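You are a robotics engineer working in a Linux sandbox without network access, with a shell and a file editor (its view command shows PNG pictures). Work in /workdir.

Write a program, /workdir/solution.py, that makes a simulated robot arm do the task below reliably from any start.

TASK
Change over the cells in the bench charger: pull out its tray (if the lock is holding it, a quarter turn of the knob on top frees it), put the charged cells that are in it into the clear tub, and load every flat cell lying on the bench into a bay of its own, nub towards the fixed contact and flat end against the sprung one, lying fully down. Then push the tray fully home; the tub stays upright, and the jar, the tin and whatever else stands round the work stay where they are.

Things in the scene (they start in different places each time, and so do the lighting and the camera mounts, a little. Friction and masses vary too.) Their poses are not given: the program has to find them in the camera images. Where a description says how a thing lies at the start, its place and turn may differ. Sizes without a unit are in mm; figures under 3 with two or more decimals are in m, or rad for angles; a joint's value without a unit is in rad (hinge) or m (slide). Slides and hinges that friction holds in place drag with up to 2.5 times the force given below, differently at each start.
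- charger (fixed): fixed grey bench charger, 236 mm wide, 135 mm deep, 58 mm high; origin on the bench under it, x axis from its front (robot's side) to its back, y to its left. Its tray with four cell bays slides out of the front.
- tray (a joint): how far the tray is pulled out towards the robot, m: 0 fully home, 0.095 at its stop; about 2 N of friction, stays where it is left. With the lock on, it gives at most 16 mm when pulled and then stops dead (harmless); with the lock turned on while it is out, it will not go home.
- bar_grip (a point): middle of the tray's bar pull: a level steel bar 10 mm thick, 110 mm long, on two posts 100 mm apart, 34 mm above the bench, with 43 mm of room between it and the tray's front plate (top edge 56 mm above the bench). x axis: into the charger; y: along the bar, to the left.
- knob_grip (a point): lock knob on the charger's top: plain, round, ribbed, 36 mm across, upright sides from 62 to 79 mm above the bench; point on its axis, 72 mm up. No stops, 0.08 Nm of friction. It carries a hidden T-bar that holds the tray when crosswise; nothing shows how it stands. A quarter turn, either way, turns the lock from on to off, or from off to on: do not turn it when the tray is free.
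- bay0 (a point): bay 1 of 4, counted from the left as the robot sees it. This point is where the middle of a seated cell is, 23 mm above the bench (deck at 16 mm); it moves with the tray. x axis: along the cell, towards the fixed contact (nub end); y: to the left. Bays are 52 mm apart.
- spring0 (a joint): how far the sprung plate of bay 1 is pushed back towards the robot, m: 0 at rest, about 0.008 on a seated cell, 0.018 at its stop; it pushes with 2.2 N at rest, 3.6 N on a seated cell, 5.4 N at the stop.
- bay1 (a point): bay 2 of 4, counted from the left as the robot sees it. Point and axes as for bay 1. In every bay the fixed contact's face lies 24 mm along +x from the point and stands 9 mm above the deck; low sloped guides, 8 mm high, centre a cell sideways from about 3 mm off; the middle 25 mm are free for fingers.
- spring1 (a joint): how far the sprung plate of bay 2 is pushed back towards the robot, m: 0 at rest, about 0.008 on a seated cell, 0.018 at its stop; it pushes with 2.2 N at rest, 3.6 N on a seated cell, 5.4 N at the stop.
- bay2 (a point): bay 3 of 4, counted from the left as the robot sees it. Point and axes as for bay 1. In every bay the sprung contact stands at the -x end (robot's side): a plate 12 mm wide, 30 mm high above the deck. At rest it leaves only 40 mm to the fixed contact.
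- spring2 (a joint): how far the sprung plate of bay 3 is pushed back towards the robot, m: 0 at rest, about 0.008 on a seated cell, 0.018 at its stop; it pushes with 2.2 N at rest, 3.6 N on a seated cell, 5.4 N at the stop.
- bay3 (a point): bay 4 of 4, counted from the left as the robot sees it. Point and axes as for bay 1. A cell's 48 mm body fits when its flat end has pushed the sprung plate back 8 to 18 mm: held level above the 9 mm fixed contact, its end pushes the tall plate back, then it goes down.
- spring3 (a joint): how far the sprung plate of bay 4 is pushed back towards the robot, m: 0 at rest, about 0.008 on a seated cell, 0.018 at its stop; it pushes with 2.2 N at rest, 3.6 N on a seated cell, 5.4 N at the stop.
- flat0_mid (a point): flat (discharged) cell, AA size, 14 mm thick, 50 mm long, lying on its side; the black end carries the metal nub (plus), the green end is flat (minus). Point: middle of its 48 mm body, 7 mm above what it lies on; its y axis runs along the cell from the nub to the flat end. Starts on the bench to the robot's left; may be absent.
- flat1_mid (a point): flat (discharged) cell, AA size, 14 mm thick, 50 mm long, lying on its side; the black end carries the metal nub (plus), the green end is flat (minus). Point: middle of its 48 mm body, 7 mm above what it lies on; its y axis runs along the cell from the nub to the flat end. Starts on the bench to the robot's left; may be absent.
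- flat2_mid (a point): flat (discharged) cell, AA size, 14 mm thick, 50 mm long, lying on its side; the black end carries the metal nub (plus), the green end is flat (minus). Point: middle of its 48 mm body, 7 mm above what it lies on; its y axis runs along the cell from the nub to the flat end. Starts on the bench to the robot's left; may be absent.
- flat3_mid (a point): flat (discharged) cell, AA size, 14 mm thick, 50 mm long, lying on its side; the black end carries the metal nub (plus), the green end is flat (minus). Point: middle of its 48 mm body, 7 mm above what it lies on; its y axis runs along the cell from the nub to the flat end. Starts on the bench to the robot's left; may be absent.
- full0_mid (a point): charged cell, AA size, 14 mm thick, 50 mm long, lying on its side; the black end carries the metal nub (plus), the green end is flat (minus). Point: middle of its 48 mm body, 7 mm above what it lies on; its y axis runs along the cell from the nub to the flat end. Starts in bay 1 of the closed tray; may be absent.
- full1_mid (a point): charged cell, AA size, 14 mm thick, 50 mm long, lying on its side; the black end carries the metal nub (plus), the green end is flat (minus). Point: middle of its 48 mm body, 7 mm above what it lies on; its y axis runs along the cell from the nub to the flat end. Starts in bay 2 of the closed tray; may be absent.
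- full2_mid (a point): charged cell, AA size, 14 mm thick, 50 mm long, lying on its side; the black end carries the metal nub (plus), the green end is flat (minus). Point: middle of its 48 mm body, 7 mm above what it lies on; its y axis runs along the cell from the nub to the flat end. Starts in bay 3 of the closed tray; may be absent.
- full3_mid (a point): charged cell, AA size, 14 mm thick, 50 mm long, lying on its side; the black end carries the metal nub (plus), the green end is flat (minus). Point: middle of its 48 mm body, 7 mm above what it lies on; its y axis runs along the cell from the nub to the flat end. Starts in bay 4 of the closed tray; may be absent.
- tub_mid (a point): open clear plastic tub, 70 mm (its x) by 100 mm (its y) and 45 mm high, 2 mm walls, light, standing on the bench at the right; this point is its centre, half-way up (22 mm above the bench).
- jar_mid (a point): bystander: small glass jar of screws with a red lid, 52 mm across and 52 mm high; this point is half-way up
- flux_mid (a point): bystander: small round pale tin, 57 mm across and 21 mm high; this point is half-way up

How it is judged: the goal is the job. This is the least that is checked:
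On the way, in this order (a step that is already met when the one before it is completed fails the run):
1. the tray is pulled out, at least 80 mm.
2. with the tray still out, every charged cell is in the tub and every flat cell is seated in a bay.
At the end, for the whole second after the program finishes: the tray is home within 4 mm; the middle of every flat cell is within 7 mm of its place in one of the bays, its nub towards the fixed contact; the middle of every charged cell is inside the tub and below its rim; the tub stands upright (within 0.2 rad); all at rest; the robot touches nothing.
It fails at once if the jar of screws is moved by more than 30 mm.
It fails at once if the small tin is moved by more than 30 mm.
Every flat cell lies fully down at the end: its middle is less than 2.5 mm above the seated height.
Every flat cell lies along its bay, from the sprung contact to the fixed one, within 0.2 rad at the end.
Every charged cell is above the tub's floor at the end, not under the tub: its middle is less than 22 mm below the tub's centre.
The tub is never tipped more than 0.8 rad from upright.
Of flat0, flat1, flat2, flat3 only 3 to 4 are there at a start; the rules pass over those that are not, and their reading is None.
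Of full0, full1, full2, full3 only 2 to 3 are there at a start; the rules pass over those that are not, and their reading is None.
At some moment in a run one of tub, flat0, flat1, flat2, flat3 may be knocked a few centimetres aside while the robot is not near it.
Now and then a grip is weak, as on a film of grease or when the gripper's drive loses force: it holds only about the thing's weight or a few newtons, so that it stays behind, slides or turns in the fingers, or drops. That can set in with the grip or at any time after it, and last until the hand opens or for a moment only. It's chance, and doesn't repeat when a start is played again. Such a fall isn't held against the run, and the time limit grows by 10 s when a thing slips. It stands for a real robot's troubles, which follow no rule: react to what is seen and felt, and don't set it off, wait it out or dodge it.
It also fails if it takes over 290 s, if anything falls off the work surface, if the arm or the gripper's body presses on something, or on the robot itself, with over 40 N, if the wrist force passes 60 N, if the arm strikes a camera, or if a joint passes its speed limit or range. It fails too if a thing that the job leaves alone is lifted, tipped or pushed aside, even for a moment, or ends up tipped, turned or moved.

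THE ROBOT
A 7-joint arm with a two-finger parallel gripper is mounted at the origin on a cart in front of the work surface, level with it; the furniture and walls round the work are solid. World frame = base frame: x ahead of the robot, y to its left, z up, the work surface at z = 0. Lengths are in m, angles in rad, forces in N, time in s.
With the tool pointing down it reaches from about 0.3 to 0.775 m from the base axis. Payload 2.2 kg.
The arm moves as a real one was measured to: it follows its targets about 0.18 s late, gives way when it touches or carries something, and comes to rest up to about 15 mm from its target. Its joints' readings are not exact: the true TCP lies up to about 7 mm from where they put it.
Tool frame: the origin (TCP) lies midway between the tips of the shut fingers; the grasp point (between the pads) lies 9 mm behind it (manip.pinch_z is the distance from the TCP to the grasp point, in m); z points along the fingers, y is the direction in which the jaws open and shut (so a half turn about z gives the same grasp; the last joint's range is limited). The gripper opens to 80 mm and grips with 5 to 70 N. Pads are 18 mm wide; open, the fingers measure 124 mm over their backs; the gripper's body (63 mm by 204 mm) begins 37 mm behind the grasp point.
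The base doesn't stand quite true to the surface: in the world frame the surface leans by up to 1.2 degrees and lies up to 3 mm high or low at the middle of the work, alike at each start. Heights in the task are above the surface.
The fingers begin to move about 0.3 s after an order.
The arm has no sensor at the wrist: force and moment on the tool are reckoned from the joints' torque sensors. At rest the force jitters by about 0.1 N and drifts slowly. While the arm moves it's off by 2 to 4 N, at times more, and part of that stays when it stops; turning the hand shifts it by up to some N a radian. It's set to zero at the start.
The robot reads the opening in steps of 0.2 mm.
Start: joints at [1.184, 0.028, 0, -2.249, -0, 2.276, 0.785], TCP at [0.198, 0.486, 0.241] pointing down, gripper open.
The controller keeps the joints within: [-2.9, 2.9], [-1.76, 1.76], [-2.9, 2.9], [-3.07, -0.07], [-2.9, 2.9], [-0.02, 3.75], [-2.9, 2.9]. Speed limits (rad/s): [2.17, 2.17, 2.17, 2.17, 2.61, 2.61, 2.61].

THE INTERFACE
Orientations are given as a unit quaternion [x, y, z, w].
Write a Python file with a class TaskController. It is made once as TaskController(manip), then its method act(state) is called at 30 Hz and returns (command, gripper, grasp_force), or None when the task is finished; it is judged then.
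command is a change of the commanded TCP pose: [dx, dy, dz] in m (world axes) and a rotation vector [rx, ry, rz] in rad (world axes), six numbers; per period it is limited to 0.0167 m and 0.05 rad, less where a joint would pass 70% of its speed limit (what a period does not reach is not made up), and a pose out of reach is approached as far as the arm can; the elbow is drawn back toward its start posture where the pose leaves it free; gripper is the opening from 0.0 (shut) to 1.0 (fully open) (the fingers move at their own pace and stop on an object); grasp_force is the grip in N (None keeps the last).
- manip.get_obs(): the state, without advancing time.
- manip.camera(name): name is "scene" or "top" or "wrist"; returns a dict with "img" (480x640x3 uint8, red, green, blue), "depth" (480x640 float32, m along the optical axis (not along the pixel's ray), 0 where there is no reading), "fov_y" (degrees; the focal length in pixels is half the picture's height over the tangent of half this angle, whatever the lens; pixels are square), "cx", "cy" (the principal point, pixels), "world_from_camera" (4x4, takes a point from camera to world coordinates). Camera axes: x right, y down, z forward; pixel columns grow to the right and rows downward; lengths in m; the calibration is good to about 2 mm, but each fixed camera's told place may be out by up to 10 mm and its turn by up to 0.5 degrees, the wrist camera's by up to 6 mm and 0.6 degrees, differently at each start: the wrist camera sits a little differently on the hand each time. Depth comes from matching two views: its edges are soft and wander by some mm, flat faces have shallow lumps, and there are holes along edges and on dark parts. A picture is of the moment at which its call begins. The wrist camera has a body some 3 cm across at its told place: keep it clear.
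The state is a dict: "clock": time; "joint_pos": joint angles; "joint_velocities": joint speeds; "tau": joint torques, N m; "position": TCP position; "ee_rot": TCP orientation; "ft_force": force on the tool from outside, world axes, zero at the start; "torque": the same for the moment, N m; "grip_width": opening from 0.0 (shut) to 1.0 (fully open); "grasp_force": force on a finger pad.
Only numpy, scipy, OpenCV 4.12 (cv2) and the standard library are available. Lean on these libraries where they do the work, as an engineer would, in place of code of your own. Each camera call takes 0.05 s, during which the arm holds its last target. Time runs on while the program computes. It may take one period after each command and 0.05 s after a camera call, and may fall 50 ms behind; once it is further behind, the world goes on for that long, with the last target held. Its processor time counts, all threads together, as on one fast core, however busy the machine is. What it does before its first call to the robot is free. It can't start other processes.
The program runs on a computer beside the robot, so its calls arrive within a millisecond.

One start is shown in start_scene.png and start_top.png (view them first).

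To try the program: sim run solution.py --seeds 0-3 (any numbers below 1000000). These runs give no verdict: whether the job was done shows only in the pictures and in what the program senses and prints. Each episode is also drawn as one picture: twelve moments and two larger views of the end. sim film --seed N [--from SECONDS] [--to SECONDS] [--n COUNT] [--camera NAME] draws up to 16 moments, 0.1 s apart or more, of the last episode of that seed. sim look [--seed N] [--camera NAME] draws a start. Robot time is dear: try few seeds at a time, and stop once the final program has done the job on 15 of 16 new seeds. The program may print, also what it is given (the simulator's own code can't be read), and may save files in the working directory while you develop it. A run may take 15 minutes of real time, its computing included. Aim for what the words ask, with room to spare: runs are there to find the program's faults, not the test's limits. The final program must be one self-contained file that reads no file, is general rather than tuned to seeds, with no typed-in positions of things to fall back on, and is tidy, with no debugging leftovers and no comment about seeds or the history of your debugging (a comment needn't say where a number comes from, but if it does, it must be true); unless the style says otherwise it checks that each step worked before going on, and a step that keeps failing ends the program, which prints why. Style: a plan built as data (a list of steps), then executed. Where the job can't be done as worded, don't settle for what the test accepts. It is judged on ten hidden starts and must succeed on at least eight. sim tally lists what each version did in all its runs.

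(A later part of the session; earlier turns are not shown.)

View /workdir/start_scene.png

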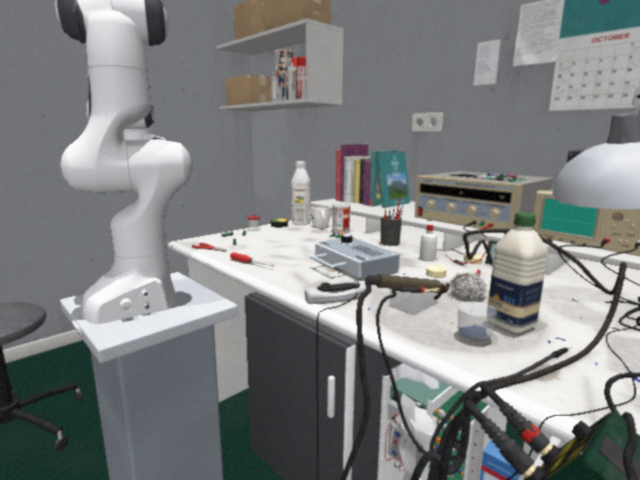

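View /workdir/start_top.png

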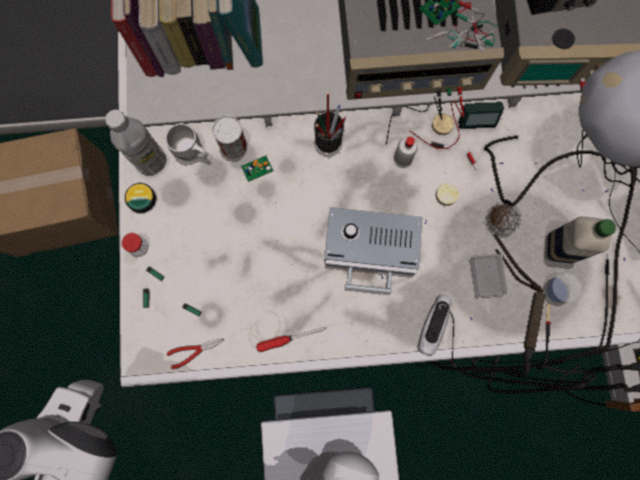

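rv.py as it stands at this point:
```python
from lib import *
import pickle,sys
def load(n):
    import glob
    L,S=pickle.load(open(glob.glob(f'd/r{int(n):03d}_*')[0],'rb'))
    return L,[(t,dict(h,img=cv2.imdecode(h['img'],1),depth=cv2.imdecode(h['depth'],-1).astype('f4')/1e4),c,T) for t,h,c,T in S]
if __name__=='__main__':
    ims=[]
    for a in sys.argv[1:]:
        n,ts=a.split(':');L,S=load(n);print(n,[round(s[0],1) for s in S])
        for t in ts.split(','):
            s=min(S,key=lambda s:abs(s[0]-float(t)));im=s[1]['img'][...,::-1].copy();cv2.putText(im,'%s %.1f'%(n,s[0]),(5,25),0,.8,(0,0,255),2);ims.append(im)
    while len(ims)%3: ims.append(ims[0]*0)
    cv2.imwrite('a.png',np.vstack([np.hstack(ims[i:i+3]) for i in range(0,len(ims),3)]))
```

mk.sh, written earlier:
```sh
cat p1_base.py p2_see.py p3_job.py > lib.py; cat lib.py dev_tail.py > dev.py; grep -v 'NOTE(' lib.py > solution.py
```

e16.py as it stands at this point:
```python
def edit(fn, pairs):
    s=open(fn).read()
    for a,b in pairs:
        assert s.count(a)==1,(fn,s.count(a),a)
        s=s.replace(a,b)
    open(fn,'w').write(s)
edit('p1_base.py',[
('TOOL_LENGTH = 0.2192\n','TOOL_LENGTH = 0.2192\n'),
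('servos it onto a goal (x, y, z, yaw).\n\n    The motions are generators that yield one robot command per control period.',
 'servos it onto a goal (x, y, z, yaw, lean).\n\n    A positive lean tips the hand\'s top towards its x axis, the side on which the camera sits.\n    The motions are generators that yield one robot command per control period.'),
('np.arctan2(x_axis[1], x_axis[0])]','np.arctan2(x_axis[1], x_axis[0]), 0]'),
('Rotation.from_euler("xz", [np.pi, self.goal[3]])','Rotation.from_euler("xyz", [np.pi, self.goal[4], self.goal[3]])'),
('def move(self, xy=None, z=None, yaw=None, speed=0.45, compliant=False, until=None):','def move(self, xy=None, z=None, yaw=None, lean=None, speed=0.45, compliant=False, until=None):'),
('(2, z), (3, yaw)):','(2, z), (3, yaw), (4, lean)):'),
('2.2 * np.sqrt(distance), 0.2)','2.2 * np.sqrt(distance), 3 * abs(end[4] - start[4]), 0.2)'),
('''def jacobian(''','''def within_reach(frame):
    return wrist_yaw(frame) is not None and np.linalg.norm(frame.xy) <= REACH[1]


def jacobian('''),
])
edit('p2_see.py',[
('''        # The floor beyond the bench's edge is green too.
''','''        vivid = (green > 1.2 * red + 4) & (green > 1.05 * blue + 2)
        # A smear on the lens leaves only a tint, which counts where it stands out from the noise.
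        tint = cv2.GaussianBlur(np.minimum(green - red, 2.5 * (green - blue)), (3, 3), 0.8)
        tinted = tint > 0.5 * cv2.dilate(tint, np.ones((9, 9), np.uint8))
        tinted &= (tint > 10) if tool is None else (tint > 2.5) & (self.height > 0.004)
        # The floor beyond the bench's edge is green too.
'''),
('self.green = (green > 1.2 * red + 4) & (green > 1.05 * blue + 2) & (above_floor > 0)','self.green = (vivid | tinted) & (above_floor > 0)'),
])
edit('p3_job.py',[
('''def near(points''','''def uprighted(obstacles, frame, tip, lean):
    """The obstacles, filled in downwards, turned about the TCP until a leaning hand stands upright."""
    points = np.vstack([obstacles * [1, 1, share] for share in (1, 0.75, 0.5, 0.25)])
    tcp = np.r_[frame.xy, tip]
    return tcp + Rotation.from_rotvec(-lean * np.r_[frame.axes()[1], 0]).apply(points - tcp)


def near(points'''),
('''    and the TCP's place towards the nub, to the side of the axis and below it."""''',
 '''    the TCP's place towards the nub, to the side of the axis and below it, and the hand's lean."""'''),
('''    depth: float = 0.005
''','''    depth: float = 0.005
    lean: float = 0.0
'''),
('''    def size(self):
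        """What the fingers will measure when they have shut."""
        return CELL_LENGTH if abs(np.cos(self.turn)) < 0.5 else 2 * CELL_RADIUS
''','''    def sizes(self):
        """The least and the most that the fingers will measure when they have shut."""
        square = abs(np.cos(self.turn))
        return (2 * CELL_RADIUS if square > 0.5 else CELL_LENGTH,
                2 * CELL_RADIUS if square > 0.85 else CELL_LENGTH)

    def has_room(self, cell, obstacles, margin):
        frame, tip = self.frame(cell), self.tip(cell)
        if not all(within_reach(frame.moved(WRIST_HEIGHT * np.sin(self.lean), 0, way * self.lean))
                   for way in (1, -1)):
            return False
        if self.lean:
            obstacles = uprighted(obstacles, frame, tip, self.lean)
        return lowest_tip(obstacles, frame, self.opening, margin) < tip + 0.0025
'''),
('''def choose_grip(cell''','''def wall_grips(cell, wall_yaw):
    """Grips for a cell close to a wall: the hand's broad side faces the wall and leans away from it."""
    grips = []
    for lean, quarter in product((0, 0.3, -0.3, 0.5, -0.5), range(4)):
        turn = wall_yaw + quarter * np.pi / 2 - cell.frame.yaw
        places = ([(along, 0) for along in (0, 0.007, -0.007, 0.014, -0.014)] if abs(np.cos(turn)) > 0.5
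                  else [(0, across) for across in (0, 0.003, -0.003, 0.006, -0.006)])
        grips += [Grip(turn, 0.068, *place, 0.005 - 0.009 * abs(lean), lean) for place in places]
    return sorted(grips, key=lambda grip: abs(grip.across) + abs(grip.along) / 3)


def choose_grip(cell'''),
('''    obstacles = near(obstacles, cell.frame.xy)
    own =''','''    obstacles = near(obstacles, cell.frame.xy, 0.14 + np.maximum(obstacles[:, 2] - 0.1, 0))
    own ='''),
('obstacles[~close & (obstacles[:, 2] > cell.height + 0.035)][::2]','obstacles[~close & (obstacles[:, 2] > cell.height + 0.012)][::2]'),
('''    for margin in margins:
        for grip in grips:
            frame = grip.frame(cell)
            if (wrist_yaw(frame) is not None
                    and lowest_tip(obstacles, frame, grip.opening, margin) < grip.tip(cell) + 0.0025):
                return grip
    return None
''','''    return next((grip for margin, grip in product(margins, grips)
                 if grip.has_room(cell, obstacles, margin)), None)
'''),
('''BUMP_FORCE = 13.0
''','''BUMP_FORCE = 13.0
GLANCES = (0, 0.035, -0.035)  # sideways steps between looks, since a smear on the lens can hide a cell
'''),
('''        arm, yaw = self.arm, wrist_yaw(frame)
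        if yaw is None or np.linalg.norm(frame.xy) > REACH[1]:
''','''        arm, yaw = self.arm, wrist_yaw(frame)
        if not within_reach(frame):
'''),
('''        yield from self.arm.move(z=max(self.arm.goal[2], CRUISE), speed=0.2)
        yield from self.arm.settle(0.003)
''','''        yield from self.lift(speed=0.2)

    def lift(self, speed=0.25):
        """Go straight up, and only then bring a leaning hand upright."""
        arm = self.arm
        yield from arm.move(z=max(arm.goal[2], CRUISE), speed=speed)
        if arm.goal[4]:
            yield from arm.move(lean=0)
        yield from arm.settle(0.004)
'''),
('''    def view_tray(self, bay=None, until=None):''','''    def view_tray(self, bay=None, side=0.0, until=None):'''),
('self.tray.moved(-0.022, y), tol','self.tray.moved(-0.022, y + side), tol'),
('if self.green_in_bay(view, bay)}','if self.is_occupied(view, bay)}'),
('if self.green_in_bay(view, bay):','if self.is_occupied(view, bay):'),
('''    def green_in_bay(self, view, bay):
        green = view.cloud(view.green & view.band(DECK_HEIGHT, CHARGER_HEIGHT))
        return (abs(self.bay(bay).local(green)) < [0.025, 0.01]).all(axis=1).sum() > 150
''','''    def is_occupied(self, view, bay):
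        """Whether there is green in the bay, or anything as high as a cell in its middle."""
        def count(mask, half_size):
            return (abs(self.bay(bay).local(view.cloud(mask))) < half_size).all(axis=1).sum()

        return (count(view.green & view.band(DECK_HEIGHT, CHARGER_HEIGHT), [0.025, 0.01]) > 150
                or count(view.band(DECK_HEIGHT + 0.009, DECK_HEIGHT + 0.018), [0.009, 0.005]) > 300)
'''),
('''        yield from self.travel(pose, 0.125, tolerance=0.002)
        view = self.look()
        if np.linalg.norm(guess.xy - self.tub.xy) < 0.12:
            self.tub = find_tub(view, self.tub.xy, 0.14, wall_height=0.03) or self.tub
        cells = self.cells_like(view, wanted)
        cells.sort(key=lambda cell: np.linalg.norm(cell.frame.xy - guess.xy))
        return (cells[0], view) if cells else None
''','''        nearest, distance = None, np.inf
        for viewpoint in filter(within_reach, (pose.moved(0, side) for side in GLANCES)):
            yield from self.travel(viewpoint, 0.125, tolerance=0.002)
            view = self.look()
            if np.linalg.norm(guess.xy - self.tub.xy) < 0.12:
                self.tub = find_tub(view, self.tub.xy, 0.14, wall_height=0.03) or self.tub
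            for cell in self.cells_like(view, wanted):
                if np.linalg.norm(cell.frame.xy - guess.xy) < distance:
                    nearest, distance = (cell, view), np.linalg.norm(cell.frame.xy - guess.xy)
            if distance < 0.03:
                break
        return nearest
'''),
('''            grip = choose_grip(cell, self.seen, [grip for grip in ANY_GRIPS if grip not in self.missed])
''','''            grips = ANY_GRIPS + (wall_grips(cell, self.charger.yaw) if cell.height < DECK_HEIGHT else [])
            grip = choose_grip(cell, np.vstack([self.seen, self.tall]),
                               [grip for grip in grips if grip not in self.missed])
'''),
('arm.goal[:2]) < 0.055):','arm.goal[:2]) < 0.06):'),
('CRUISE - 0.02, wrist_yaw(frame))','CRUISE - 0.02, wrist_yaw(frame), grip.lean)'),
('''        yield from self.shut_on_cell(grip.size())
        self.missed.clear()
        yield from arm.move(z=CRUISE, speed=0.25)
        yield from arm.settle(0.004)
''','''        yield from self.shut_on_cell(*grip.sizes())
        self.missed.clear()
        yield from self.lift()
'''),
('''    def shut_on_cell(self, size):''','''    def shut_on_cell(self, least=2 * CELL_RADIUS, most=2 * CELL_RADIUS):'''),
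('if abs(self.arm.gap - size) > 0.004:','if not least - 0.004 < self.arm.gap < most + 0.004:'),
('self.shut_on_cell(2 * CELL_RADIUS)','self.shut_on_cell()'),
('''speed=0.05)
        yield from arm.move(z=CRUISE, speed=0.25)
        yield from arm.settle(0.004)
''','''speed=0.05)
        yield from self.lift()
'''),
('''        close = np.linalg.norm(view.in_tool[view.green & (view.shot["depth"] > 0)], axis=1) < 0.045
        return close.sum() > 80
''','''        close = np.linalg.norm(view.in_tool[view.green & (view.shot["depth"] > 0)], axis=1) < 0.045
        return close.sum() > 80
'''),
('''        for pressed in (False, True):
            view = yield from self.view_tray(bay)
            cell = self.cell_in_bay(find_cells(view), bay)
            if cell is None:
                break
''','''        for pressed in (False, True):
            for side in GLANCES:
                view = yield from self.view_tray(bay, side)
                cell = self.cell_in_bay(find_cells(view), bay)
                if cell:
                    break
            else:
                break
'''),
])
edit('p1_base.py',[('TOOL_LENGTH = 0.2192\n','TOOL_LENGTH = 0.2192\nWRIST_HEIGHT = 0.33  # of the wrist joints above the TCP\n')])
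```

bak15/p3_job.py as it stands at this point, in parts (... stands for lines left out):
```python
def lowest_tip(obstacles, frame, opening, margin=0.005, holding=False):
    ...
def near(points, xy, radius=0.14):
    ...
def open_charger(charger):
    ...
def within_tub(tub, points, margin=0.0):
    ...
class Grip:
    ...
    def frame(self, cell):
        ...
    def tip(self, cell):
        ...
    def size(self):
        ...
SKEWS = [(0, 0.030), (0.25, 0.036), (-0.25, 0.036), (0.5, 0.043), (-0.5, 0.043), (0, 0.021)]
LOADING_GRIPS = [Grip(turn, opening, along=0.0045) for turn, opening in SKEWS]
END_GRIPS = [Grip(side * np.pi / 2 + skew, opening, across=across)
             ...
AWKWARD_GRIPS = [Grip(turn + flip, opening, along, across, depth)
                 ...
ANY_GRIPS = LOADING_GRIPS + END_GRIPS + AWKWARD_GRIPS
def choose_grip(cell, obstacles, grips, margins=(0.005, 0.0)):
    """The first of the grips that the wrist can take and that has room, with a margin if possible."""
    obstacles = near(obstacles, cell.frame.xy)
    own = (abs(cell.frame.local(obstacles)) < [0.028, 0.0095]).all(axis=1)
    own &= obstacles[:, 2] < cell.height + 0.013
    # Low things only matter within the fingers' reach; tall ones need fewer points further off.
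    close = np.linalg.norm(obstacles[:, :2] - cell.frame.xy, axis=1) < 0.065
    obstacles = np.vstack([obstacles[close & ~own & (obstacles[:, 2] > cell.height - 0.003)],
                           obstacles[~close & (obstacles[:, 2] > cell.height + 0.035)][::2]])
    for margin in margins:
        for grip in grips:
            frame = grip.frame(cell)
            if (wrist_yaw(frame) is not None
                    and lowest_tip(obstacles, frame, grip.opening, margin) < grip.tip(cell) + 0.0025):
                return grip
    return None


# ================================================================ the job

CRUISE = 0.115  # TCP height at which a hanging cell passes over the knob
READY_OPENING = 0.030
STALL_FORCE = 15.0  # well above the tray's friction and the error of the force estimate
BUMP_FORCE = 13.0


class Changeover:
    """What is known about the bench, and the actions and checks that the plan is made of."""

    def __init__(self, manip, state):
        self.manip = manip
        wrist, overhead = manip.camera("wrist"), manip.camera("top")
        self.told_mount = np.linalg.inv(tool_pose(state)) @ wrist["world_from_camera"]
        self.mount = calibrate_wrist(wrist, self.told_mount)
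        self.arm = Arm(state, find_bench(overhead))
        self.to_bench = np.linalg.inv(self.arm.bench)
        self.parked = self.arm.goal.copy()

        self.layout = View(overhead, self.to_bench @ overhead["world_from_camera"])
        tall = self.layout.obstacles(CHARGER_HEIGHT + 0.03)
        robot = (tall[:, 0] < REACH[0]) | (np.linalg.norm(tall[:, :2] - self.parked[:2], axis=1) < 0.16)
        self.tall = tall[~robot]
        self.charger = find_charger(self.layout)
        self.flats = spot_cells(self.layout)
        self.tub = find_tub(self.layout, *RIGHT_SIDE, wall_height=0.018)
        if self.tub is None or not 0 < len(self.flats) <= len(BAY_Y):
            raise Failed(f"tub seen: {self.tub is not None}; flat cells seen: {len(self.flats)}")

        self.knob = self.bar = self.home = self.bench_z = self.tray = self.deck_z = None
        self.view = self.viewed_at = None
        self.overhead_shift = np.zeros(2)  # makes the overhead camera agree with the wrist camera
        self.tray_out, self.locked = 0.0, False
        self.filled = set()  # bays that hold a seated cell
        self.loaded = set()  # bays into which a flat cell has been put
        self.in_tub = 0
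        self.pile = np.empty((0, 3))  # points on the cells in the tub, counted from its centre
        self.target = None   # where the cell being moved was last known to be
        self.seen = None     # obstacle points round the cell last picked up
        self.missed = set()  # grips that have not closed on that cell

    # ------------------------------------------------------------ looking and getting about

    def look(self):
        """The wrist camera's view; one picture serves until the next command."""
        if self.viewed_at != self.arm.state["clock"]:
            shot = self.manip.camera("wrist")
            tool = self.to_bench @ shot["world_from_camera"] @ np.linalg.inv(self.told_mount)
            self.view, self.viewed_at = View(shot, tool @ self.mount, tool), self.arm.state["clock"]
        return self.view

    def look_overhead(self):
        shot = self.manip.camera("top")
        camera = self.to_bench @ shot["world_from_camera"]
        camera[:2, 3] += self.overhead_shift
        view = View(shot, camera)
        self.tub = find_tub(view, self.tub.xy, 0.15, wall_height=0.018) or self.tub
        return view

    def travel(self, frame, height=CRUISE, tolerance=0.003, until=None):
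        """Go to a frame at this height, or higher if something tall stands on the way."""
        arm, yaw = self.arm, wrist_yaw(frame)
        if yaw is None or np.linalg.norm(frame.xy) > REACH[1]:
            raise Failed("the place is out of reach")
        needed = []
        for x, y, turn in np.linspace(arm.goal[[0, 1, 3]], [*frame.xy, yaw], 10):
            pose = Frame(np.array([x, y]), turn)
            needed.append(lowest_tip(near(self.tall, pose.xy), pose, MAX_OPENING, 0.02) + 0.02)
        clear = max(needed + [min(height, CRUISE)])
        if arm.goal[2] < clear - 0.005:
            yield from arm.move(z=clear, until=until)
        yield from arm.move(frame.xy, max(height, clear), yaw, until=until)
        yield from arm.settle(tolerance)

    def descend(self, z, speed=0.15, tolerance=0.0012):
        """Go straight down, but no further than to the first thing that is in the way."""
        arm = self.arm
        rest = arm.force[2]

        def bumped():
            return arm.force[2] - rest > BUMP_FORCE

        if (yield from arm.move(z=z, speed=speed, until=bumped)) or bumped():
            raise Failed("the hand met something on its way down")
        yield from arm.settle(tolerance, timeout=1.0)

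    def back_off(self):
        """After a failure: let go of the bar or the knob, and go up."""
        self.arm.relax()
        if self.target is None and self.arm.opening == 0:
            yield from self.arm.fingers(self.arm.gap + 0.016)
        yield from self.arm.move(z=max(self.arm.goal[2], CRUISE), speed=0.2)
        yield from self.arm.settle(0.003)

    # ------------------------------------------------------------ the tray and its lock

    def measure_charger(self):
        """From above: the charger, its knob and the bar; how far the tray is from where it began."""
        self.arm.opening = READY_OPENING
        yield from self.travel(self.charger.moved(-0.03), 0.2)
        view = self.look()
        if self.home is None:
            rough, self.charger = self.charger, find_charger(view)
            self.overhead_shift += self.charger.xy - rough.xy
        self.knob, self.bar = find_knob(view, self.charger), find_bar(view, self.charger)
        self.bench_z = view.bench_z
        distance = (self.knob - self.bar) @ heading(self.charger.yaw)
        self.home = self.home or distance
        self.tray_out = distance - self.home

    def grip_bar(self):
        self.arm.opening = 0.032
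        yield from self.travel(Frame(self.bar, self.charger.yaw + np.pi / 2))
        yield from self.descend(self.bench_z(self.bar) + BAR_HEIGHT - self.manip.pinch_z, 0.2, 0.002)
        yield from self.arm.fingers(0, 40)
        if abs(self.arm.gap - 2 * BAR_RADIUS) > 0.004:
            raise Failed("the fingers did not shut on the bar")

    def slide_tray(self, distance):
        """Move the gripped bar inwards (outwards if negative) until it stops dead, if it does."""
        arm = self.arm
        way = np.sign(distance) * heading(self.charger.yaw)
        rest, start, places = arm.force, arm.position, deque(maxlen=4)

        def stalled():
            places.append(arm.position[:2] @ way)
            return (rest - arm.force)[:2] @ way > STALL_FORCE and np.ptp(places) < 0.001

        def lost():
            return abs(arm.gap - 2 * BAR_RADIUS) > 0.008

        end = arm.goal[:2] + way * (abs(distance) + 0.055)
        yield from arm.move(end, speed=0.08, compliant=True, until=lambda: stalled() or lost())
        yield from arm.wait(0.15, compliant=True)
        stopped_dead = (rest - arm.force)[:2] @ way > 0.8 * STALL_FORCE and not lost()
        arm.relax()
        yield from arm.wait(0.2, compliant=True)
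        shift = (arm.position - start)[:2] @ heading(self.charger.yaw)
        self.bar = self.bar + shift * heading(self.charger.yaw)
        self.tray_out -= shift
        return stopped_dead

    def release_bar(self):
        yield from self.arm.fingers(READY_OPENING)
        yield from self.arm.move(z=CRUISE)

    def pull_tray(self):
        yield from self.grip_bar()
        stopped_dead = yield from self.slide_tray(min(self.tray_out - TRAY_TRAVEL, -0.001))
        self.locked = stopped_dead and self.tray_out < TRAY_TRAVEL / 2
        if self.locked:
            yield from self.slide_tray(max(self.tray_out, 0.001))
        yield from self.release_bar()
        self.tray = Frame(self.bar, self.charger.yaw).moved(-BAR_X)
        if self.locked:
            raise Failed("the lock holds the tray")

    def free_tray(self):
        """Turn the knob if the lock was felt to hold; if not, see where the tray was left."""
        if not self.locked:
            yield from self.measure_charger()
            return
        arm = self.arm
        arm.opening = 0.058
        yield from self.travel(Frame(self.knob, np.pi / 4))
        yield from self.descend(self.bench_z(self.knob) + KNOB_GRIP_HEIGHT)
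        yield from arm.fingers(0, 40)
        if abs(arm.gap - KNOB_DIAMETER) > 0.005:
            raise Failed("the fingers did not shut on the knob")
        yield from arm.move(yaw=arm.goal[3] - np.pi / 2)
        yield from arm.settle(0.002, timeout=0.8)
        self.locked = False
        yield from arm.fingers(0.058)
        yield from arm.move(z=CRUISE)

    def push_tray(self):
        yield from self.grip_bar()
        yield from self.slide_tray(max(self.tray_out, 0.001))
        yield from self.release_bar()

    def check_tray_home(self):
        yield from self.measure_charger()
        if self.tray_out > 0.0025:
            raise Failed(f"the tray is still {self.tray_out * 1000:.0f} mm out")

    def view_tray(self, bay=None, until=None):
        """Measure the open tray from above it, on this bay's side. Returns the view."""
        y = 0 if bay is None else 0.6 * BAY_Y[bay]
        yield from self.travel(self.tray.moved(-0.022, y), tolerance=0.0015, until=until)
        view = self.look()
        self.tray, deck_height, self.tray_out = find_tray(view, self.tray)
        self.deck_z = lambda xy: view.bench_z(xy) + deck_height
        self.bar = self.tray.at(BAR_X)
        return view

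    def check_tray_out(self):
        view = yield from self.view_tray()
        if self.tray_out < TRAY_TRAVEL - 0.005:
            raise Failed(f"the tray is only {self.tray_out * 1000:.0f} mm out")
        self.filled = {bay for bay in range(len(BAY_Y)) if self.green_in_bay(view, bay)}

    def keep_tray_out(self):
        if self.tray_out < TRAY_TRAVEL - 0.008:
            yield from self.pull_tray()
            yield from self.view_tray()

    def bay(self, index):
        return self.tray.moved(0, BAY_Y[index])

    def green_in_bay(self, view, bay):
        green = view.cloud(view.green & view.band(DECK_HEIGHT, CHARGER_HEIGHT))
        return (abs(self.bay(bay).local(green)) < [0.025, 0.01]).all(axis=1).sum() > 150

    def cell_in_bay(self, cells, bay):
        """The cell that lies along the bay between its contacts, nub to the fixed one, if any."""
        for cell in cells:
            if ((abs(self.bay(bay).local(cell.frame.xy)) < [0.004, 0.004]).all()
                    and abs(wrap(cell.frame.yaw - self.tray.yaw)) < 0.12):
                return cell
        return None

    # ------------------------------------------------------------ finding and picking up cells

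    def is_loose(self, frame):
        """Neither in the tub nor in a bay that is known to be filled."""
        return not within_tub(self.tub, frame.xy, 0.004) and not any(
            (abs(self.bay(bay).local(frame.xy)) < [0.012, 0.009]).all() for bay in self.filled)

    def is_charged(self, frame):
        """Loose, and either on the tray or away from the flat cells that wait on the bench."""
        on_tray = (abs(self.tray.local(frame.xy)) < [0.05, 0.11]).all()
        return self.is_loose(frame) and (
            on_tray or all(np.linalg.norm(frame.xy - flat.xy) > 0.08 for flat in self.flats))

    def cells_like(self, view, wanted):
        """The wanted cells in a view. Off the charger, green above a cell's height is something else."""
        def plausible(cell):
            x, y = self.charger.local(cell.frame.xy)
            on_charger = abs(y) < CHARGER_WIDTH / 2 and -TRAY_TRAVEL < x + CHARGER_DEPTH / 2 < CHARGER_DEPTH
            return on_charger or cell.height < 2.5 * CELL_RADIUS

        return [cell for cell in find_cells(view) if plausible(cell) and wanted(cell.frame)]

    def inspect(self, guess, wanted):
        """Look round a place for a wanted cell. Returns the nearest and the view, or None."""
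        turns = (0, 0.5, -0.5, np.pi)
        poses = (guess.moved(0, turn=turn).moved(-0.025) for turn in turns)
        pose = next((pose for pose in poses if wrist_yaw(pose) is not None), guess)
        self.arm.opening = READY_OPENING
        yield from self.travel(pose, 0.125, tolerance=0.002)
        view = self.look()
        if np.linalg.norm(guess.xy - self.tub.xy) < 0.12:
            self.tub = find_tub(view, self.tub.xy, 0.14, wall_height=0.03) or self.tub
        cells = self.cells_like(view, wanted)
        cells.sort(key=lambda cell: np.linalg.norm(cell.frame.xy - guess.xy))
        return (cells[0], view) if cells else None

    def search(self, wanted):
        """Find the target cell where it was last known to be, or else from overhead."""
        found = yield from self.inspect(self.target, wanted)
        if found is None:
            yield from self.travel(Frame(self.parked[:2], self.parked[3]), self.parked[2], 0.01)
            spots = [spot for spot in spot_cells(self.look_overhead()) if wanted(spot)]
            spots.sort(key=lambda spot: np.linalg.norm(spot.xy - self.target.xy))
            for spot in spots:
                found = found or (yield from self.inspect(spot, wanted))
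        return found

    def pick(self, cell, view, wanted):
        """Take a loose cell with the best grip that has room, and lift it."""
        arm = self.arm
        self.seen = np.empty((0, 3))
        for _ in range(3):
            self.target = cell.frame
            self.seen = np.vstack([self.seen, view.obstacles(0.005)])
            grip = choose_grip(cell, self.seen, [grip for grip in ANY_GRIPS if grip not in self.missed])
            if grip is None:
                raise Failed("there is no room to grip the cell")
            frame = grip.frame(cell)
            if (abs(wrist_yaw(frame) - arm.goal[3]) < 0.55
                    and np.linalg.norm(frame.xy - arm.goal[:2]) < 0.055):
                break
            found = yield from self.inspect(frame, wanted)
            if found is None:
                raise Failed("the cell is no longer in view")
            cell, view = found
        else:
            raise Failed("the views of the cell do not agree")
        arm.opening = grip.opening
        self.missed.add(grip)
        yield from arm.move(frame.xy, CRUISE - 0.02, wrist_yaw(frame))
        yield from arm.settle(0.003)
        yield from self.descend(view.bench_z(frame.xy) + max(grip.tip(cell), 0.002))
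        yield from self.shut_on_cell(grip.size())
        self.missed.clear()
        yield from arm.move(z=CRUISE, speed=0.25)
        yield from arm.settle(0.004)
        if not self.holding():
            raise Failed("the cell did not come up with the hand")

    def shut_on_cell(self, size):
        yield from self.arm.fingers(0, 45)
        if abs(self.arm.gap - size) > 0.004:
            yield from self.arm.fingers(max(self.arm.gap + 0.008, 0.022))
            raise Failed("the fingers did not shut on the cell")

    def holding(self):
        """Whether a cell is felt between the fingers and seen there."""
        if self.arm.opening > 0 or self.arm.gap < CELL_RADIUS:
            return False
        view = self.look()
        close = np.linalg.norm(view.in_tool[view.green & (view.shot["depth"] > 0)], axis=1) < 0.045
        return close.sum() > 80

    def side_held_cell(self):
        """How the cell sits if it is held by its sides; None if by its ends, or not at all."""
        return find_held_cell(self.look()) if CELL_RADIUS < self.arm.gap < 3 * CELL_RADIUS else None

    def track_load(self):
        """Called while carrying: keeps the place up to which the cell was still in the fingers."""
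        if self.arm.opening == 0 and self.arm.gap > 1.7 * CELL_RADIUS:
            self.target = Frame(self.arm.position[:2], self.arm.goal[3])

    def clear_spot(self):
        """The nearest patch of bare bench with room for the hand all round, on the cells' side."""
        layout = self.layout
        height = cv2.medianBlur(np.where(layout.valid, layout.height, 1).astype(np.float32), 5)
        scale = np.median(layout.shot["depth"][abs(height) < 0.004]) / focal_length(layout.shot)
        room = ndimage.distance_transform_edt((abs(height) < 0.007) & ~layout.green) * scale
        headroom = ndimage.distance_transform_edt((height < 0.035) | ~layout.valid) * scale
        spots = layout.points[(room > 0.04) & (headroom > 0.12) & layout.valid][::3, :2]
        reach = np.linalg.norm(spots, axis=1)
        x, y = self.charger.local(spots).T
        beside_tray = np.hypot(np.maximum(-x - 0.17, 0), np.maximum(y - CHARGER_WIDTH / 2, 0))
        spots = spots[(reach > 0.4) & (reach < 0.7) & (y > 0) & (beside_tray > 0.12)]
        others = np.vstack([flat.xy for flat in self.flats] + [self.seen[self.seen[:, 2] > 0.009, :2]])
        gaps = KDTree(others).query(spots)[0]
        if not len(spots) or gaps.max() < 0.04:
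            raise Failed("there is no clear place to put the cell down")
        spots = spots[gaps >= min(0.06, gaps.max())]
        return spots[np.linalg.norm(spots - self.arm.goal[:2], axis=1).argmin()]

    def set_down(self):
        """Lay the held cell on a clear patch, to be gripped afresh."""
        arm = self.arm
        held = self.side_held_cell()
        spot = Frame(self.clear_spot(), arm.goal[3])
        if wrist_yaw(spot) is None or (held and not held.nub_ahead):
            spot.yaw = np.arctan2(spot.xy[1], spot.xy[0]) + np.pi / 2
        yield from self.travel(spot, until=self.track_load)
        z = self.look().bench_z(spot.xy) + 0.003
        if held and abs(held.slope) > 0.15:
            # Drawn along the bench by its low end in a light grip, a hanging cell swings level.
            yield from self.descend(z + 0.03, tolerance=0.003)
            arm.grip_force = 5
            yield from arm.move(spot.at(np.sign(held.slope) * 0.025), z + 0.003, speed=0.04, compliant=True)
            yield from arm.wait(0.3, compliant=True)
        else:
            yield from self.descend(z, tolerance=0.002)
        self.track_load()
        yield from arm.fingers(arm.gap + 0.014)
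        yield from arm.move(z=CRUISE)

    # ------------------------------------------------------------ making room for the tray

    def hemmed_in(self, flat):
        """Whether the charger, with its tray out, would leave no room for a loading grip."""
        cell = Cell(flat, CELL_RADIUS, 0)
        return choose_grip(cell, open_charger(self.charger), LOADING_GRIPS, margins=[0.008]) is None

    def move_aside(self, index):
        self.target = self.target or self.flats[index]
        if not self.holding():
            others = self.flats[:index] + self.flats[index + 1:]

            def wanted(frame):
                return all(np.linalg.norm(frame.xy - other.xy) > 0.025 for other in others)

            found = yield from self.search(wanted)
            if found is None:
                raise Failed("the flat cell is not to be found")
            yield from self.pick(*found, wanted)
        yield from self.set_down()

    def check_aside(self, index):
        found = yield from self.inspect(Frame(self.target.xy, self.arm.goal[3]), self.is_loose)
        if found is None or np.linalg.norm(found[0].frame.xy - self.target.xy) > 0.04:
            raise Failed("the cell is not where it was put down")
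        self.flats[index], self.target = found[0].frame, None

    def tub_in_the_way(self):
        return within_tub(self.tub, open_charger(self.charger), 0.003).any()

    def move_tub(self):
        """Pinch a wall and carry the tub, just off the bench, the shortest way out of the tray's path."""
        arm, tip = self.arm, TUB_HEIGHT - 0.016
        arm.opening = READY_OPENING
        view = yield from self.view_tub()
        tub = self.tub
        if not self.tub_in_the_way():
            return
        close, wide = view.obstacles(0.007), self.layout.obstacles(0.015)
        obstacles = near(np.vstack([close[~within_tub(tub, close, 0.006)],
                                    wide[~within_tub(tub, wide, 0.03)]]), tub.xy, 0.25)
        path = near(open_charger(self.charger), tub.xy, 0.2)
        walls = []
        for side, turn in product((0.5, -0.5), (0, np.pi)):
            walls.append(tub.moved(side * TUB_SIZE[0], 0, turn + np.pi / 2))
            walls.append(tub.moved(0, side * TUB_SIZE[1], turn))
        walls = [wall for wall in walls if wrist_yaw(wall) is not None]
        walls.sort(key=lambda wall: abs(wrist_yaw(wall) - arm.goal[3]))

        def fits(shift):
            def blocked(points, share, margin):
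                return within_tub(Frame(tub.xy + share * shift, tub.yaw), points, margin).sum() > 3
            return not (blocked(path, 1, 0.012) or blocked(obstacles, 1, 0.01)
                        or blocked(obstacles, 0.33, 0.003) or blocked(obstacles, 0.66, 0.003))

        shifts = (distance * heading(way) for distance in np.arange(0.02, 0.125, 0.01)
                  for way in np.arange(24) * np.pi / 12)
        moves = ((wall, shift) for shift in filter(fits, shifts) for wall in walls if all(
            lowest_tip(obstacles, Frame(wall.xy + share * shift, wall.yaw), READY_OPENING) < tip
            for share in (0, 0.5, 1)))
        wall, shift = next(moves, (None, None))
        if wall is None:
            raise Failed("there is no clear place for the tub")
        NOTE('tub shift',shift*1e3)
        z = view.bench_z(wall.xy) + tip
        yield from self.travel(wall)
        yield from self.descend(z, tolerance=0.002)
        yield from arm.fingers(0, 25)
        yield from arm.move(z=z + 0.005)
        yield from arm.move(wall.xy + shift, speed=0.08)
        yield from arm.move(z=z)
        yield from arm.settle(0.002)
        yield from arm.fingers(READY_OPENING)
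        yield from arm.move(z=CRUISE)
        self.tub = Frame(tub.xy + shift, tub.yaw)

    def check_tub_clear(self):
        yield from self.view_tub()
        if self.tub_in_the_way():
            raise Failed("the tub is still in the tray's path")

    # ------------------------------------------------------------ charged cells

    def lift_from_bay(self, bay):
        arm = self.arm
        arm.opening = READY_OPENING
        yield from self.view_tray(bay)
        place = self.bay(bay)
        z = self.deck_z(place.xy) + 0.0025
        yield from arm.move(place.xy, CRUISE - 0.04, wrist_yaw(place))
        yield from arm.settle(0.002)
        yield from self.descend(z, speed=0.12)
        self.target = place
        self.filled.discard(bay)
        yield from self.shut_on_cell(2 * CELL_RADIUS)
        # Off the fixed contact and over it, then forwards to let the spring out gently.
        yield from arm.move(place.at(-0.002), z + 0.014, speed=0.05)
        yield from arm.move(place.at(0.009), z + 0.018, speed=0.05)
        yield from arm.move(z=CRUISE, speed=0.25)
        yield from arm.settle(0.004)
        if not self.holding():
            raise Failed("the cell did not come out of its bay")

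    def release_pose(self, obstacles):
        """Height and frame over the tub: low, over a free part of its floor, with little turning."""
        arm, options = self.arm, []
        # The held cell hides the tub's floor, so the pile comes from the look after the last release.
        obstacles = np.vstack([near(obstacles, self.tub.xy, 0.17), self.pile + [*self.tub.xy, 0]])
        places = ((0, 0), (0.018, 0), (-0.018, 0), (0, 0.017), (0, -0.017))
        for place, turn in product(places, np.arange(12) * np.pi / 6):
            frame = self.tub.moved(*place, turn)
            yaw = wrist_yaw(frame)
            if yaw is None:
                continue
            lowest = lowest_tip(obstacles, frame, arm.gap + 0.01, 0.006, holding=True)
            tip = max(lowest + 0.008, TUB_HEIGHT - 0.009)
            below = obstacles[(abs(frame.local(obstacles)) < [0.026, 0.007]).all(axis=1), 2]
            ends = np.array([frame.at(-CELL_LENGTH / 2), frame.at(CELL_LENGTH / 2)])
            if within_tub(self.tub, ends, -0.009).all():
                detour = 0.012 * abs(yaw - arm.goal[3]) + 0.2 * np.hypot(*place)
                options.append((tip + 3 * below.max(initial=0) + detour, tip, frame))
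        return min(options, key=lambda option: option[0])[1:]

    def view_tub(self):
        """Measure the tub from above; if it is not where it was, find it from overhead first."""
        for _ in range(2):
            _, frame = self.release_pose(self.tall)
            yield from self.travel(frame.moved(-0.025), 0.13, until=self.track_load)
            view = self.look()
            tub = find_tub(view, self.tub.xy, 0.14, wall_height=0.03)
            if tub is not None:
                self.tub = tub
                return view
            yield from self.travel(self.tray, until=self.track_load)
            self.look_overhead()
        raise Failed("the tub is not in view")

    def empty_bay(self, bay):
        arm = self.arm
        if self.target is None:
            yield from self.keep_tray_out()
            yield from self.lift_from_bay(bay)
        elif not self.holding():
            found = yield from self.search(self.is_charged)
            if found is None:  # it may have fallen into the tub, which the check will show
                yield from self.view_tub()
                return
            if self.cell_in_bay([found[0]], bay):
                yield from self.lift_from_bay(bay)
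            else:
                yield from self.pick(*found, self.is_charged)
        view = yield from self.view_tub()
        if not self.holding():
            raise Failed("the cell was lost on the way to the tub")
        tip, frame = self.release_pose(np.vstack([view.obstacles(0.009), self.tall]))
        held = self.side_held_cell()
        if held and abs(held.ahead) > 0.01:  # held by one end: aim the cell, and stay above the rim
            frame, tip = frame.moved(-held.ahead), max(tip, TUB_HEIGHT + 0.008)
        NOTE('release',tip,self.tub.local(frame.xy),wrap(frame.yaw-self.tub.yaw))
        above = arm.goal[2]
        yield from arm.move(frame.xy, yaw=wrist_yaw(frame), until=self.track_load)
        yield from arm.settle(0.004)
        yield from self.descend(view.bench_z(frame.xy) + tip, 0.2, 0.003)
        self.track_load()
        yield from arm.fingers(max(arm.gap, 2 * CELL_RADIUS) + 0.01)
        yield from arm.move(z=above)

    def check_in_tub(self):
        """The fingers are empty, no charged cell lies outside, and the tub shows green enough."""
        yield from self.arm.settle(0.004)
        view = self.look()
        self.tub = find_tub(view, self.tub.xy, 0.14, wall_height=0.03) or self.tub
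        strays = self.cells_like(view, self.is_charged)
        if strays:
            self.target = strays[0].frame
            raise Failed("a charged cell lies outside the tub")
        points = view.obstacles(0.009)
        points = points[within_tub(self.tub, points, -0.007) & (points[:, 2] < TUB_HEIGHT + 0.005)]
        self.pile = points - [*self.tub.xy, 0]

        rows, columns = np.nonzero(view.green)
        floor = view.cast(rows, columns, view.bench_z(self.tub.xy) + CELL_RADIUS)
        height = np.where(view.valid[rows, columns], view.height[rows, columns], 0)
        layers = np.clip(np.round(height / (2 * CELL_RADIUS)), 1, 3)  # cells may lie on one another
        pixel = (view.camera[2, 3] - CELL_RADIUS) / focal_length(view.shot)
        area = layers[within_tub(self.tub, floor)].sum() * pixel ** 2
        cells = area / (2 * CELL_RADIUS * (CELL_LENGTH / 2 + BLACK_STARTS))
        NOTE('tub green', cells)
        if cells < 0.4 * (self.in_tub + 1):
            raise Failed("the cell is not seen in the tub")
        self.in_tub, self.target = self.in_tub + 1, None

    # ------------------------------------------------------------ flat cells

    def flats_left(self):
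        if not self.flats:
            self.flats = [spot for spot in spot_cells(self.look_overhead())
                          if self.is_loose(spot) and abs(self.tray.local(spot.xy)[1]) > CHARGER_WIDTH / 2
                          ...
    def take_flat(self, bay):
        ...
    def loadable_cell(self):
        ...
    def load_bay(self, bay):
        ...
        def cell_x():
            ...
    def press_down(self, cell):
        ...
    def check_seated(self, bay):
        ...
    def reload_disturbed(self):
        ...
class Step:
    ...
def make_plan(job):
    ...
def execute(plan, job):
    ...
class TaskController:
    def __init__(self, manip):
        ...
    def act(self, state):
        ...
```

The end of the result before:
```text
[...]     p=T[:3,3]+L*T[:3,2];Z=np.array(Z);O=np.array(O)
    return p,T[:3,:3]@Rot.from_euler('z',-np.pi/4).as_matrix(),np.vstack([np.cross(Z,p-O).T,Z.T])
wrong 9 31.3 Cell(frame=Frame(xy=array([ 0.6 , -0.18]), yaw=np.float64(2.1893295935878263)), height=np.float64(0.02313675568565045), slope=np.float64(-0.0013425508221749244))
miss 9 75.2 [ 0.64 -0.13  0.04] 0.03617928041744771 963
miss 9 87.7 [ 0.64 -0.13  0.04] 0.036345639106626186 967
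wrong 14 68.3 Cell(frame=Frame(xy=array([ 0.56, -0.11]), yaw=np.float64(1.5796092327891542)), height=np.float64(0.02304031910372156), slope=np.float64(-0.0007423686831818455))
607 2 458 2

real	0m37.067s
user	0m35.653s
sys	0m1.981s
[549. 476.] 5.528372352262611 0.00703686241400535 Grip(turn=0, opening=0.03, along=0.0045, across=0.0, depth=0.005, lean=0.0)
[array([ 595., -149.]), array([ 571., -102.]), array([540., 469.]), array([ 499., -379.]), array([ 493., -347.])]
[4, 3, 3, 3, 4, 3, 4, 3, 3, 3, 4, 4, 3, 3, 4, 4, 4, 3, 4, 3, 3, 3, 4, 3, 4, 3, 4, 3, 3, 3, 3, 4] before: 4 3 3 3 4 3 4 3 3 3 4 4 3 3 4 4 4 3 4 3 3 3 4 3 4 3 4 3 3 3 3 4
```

```bash
cd /workdir; cat > e17.py <<'E'
exec(open('e16.py').read().split("edit('p1_base.py',[")[0])
s=open('p3_job.py').read()
a=s.index('    def check_in_tub(self):');b=s.index('    # ------------------------------------------------------------ flat cells')
s=s[:a]+'''    def cells_in_tub(self, view):
        """How many cells it takes to make the green that shows in the tub."""
        rows, columns = np.nonzero(view.green)
        floor = view.cast(rows, columns, view.bench_z(self.tub.xy) + CELL_RADIUS)
        height = np.where(view.valid[rows, columns], view.height[rows, columns], 0)
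        layers = np.clip(np.round(height / (2 * CELL_RADIUS)), 1, 3)  # cells may lie on one another
        pixel = (view.camera[2, 3] - CELL_RADIUS) / focal_length(view.shot)
        area = layers[within_tub(self.tub, floor)].sum() * pixel ** 2
        return area / (2 * CELL_RADIUS * (CELL_LENGTH / 2 + BLACK_STARTS))

    def check_in_tub(self):
        """No charged cell lies outside the tub, and the tub shows green enough for one more."""
        arm = self.arm
        here = Frame(arm.goal[:2].copy(), arm.goal[3])
        yield from arm.settle(0.004)
        for side in GLANCES:
            if side:
                yield from self.travel(here.moved(0, side), arm.goal[2])
            view = self.look()
            self.tub = find_tub(view, self.tub.xy, 0.14, wall_height=0.03) or self.tub
            strays = self.cells_like(view, self.is_charged)
            if strays:
                self.target = strays[0].frame
                raise Failed("a charged cell lies outside the tub")
            NOTE('tub green', self.cells_in_tub(view))
            if self.cells_in_tub(view) >= 0.4 * (self.in_tub + 1):
                break
        else:
            raise Failed("the cell is not seen in the tub")
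        points = view.obstacles(0.009)
        points = points[within_tub(self.tub, points, -0.007) & (points[:, 2] < TUB_HEIGHT + 0.005)]
        self.pile = points - [*self.tub.xy, 0]
        self.in_tub, self.target = self.in_tub + 1, None

'''+s[b:]
open('p3_job.py','w').write(s)
E
python3 e17.py; sh mk.sh
cat > t11.py <<'E'
from rv import *
import glob,types
np.set_printoptions(precision=1,suppress=True,linewidth=200)
old={'__name__':'rv'};exec(open('bak15/lib.py').read(),old)
D=[];occ=[]
for f in sorted(glob.glob('d/r0*')):
    r=int(f[3:6])
    for s in load(r)[1]:
        if s[3] is None: continue
        a,b=View(*s[1:]),old['View'](*s[1:]);ca,cb=find_cells(a),old['find_cells'](b)
        for c in cb:
            d=[np.linalg.norm(c.frame.xy-e.frame.xy) for e in ca]
            if min(d+[1])>.002: print('lost/moved',r,round(s[0],1),c.frame.xy*1e3,round(min(d+[1])*1e3,1))
            else: D.append(min(d))
        for c in ca:
            if min([np.linalg.norm(c.frame.xy-e.frame.xy) for e in cb]+[1])>.01: print('new',r,round(s[0],1),c.frame.xy*1e3,round(c.height*1e3,1))
        ha,hb=find_held_cell(a),old['find_held_cell'](b)
        if (ha is None)!=(hb is None) or (ha and (abs(ha.ahead-hb.ahead)>8e-4 or ha.nub_ahead!=hb.nub_ahead)): print('held',r,round(s[0],1),ha and (round(ha.ahead*1e3,1),ha.nub_ahead),hb and (round(hb.ahead*1e3,1),hb.nub_ahead))
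        T=s[3];hand=Frame(T[:2,3],np.arctan2(T[1,0],T[0,0]))
        if abs(T[2,3]-.115)<.004:
            try: tray=find_tray(a,hand.moved(.022))[0]
            except Failed: continue
            for y in BAY_Y:
                cnt=lambda m,h:(abs(tray.moved(0,y).local(a.cloud(m)))<h).all(axis=1).sum()
                occ.append((r,s[0],y*1e3,cnt(a.green&a.band(.016,.058),[.025,.01]),cnt(a.band(.025,.034),[.009,.005])))
print(len(D),np.percentile(D,[50,95,100])*1e3)
occ=np.array(occ);e=occ[:,3]<=150;print(e.sum(),np.sort(occ[e,3])[-10:],np.sort(occ[e,4])[-15:],(~e).sum(),np.percentile(occ[~e,4],[5,20,50]));print(occ[e&(occ[:,4]>200)]);print(occ[~e&(occ[:,3]<500)])
E
python3 t11.py
```

```text
lost/moved 1 57.2 [ 532.1 -326.3] 219.1
new 1 59.2 [458.3 345.8] 7.1
lost/moved 1 78.2 [499.8 379.5] 2.0
lost/moved 1 125.5 [ 504.3 -309.4] 3.0
new 3 140.2 [479.4 337.9] 7.3
held 4 6.2 (np.float64(2.3), np.True_) None
held 4 7.8 (np.float64(10.5), np.False_) None
held 4 24.2 (np.float64(2.0), np.True_) None
held 4 25.4 (np.float64(8.4), np.False_) None
held 4 41.0 (np.float64(1.6), np.True_) None
held 4 42.2 (np.float64(9.1), np.False_) None
new 9 37.5 [ 724.9 -339. ] 14.1
lost/moved 11 56.5 [ 380.3 -211.7] 250.6
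lost/moved 11 107.4 [ 379.  -209.1] 141.5
lost/moved 14 93.4 [ 520.6 -252.3] 40.4
lost/moved 14 95.0 [ 500.7 -245.7] 17.5
new 14 95.0 [ 517.9 -249. ] 15.2
lost/moved 14 98.8 [ 494.2 -281. ] 1000.0
new 16 110.6 [ 445.9 -222.5] 30.4
lost/moved 16 143.8 [ 445.8 -221.7] 86.8
new 20 28.6 [417. -33.] 30.3
new 21 45.4 [ 400.4 -457.2] 8.9
new 21 55.1 [ 401.2 -457. ] 9.0
new 21 60.3 [496.9 -33.6] 23.1
new 21 72.6 [ 367.3 -457.2] 9.0
new 21 87.4 [ 415.4 -460.3] 9.1
new 21 87.4 [ 395.7 -458. ] 9.0
lost/moved 21 89.0 [ 365.3 -458. ] 2.1
new 21 97.6 [ 396.1 -458. ] 9.0
new 21 98.3 [ 415.2 -460.5] 9.0
new 21 98.3 [ 395.8 -458.2] 9.1
lost/moved 21 100.3 [ 364.1 -460.4] 4.8
new 21 100.3 [ 395.3 -458.1] 9.1
new 21 109.0 [ 395.7 -458.4] 9.0
new 21 109.8 [ 415.4 -460.4] 9.0
new 21 109.8 [ 395.7 -458.2] 9.1
lost/moved 21 112.3 [ 364.9 -459.3] 3.1
new 21 112.3 [ 395.2 -458.5] 9.0
new 21 121.0 [ 395.6 -458.5] 8.9
new 21 122.0 [ 415.4 -460.4] 9.0
new 21 122.0 [ 395.6 -458.2] 9.0
new 21 125.2 [530.2 229.9] 7.1
new 21 128.0 [448.4 271.9] 7.1
new 21 131.0 [530.1 229.4] 7.1
new 21 134.1 [448.3 272.1] 7.1
new 21 134.9 [449.4 272.3] 7.2
new 21 138.1 [529.9 230.1] 7.2
new 21 141.1 [448.6 271.7] 7.1
new 21 144.1 [530.5 230.1] 7.2
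new 21 145.0 [528.5 224.1] 7.1
new 21 148.0 [448.3 272. ] 7.2
new 21 151.1 [529.9 229.7] 7.1
new 21 154.1 [448.1 272.1] 7.1
new 21 154.9 [448.7 272.3] 7.2
new 21 158.1 [530.1 229.3] 7.1
new 21 161.0 [448.2 272.2] 7.1
new 21 164.1 [530.2 229.4] 7.2
new 21 164.9 [528.3 224. ] 7.1
new 21 168.0 [448.4 272. ] 7.1
new 21 171.0 [530.1 229.4] 7.2
new 21 174.0 [447.9 272.6] 7.1
new 21 174.9 [449.  272.3] 7.1
new 21 178.0 [530.1 229.6] 7.0
new 21 180.9 [447.8 272.4] 7.2
new 21 183.9 [530.3 230.2] 7.2
905 [0.  0.3 1.9]
466 [ 0.  0.  0.  0.  0.  0.  4.  4.  6. 24.] [  6.  15.  46.  47.  58.  61.  61.  66.  67.  69.  70.  73.  76.  79. 137.] 334 [548. 585. 634.]
[]
[[ 14.   62.4  26.  403.  104. ]
 [ 14.   62.4 -78.  207.    0. ]
 [ 14.   87.  -78.  217.    0. ]
 [ 14.   95.  -78.  172.    0. ]
 [ 14.  102.6 -78.  215.    0. ]]
```

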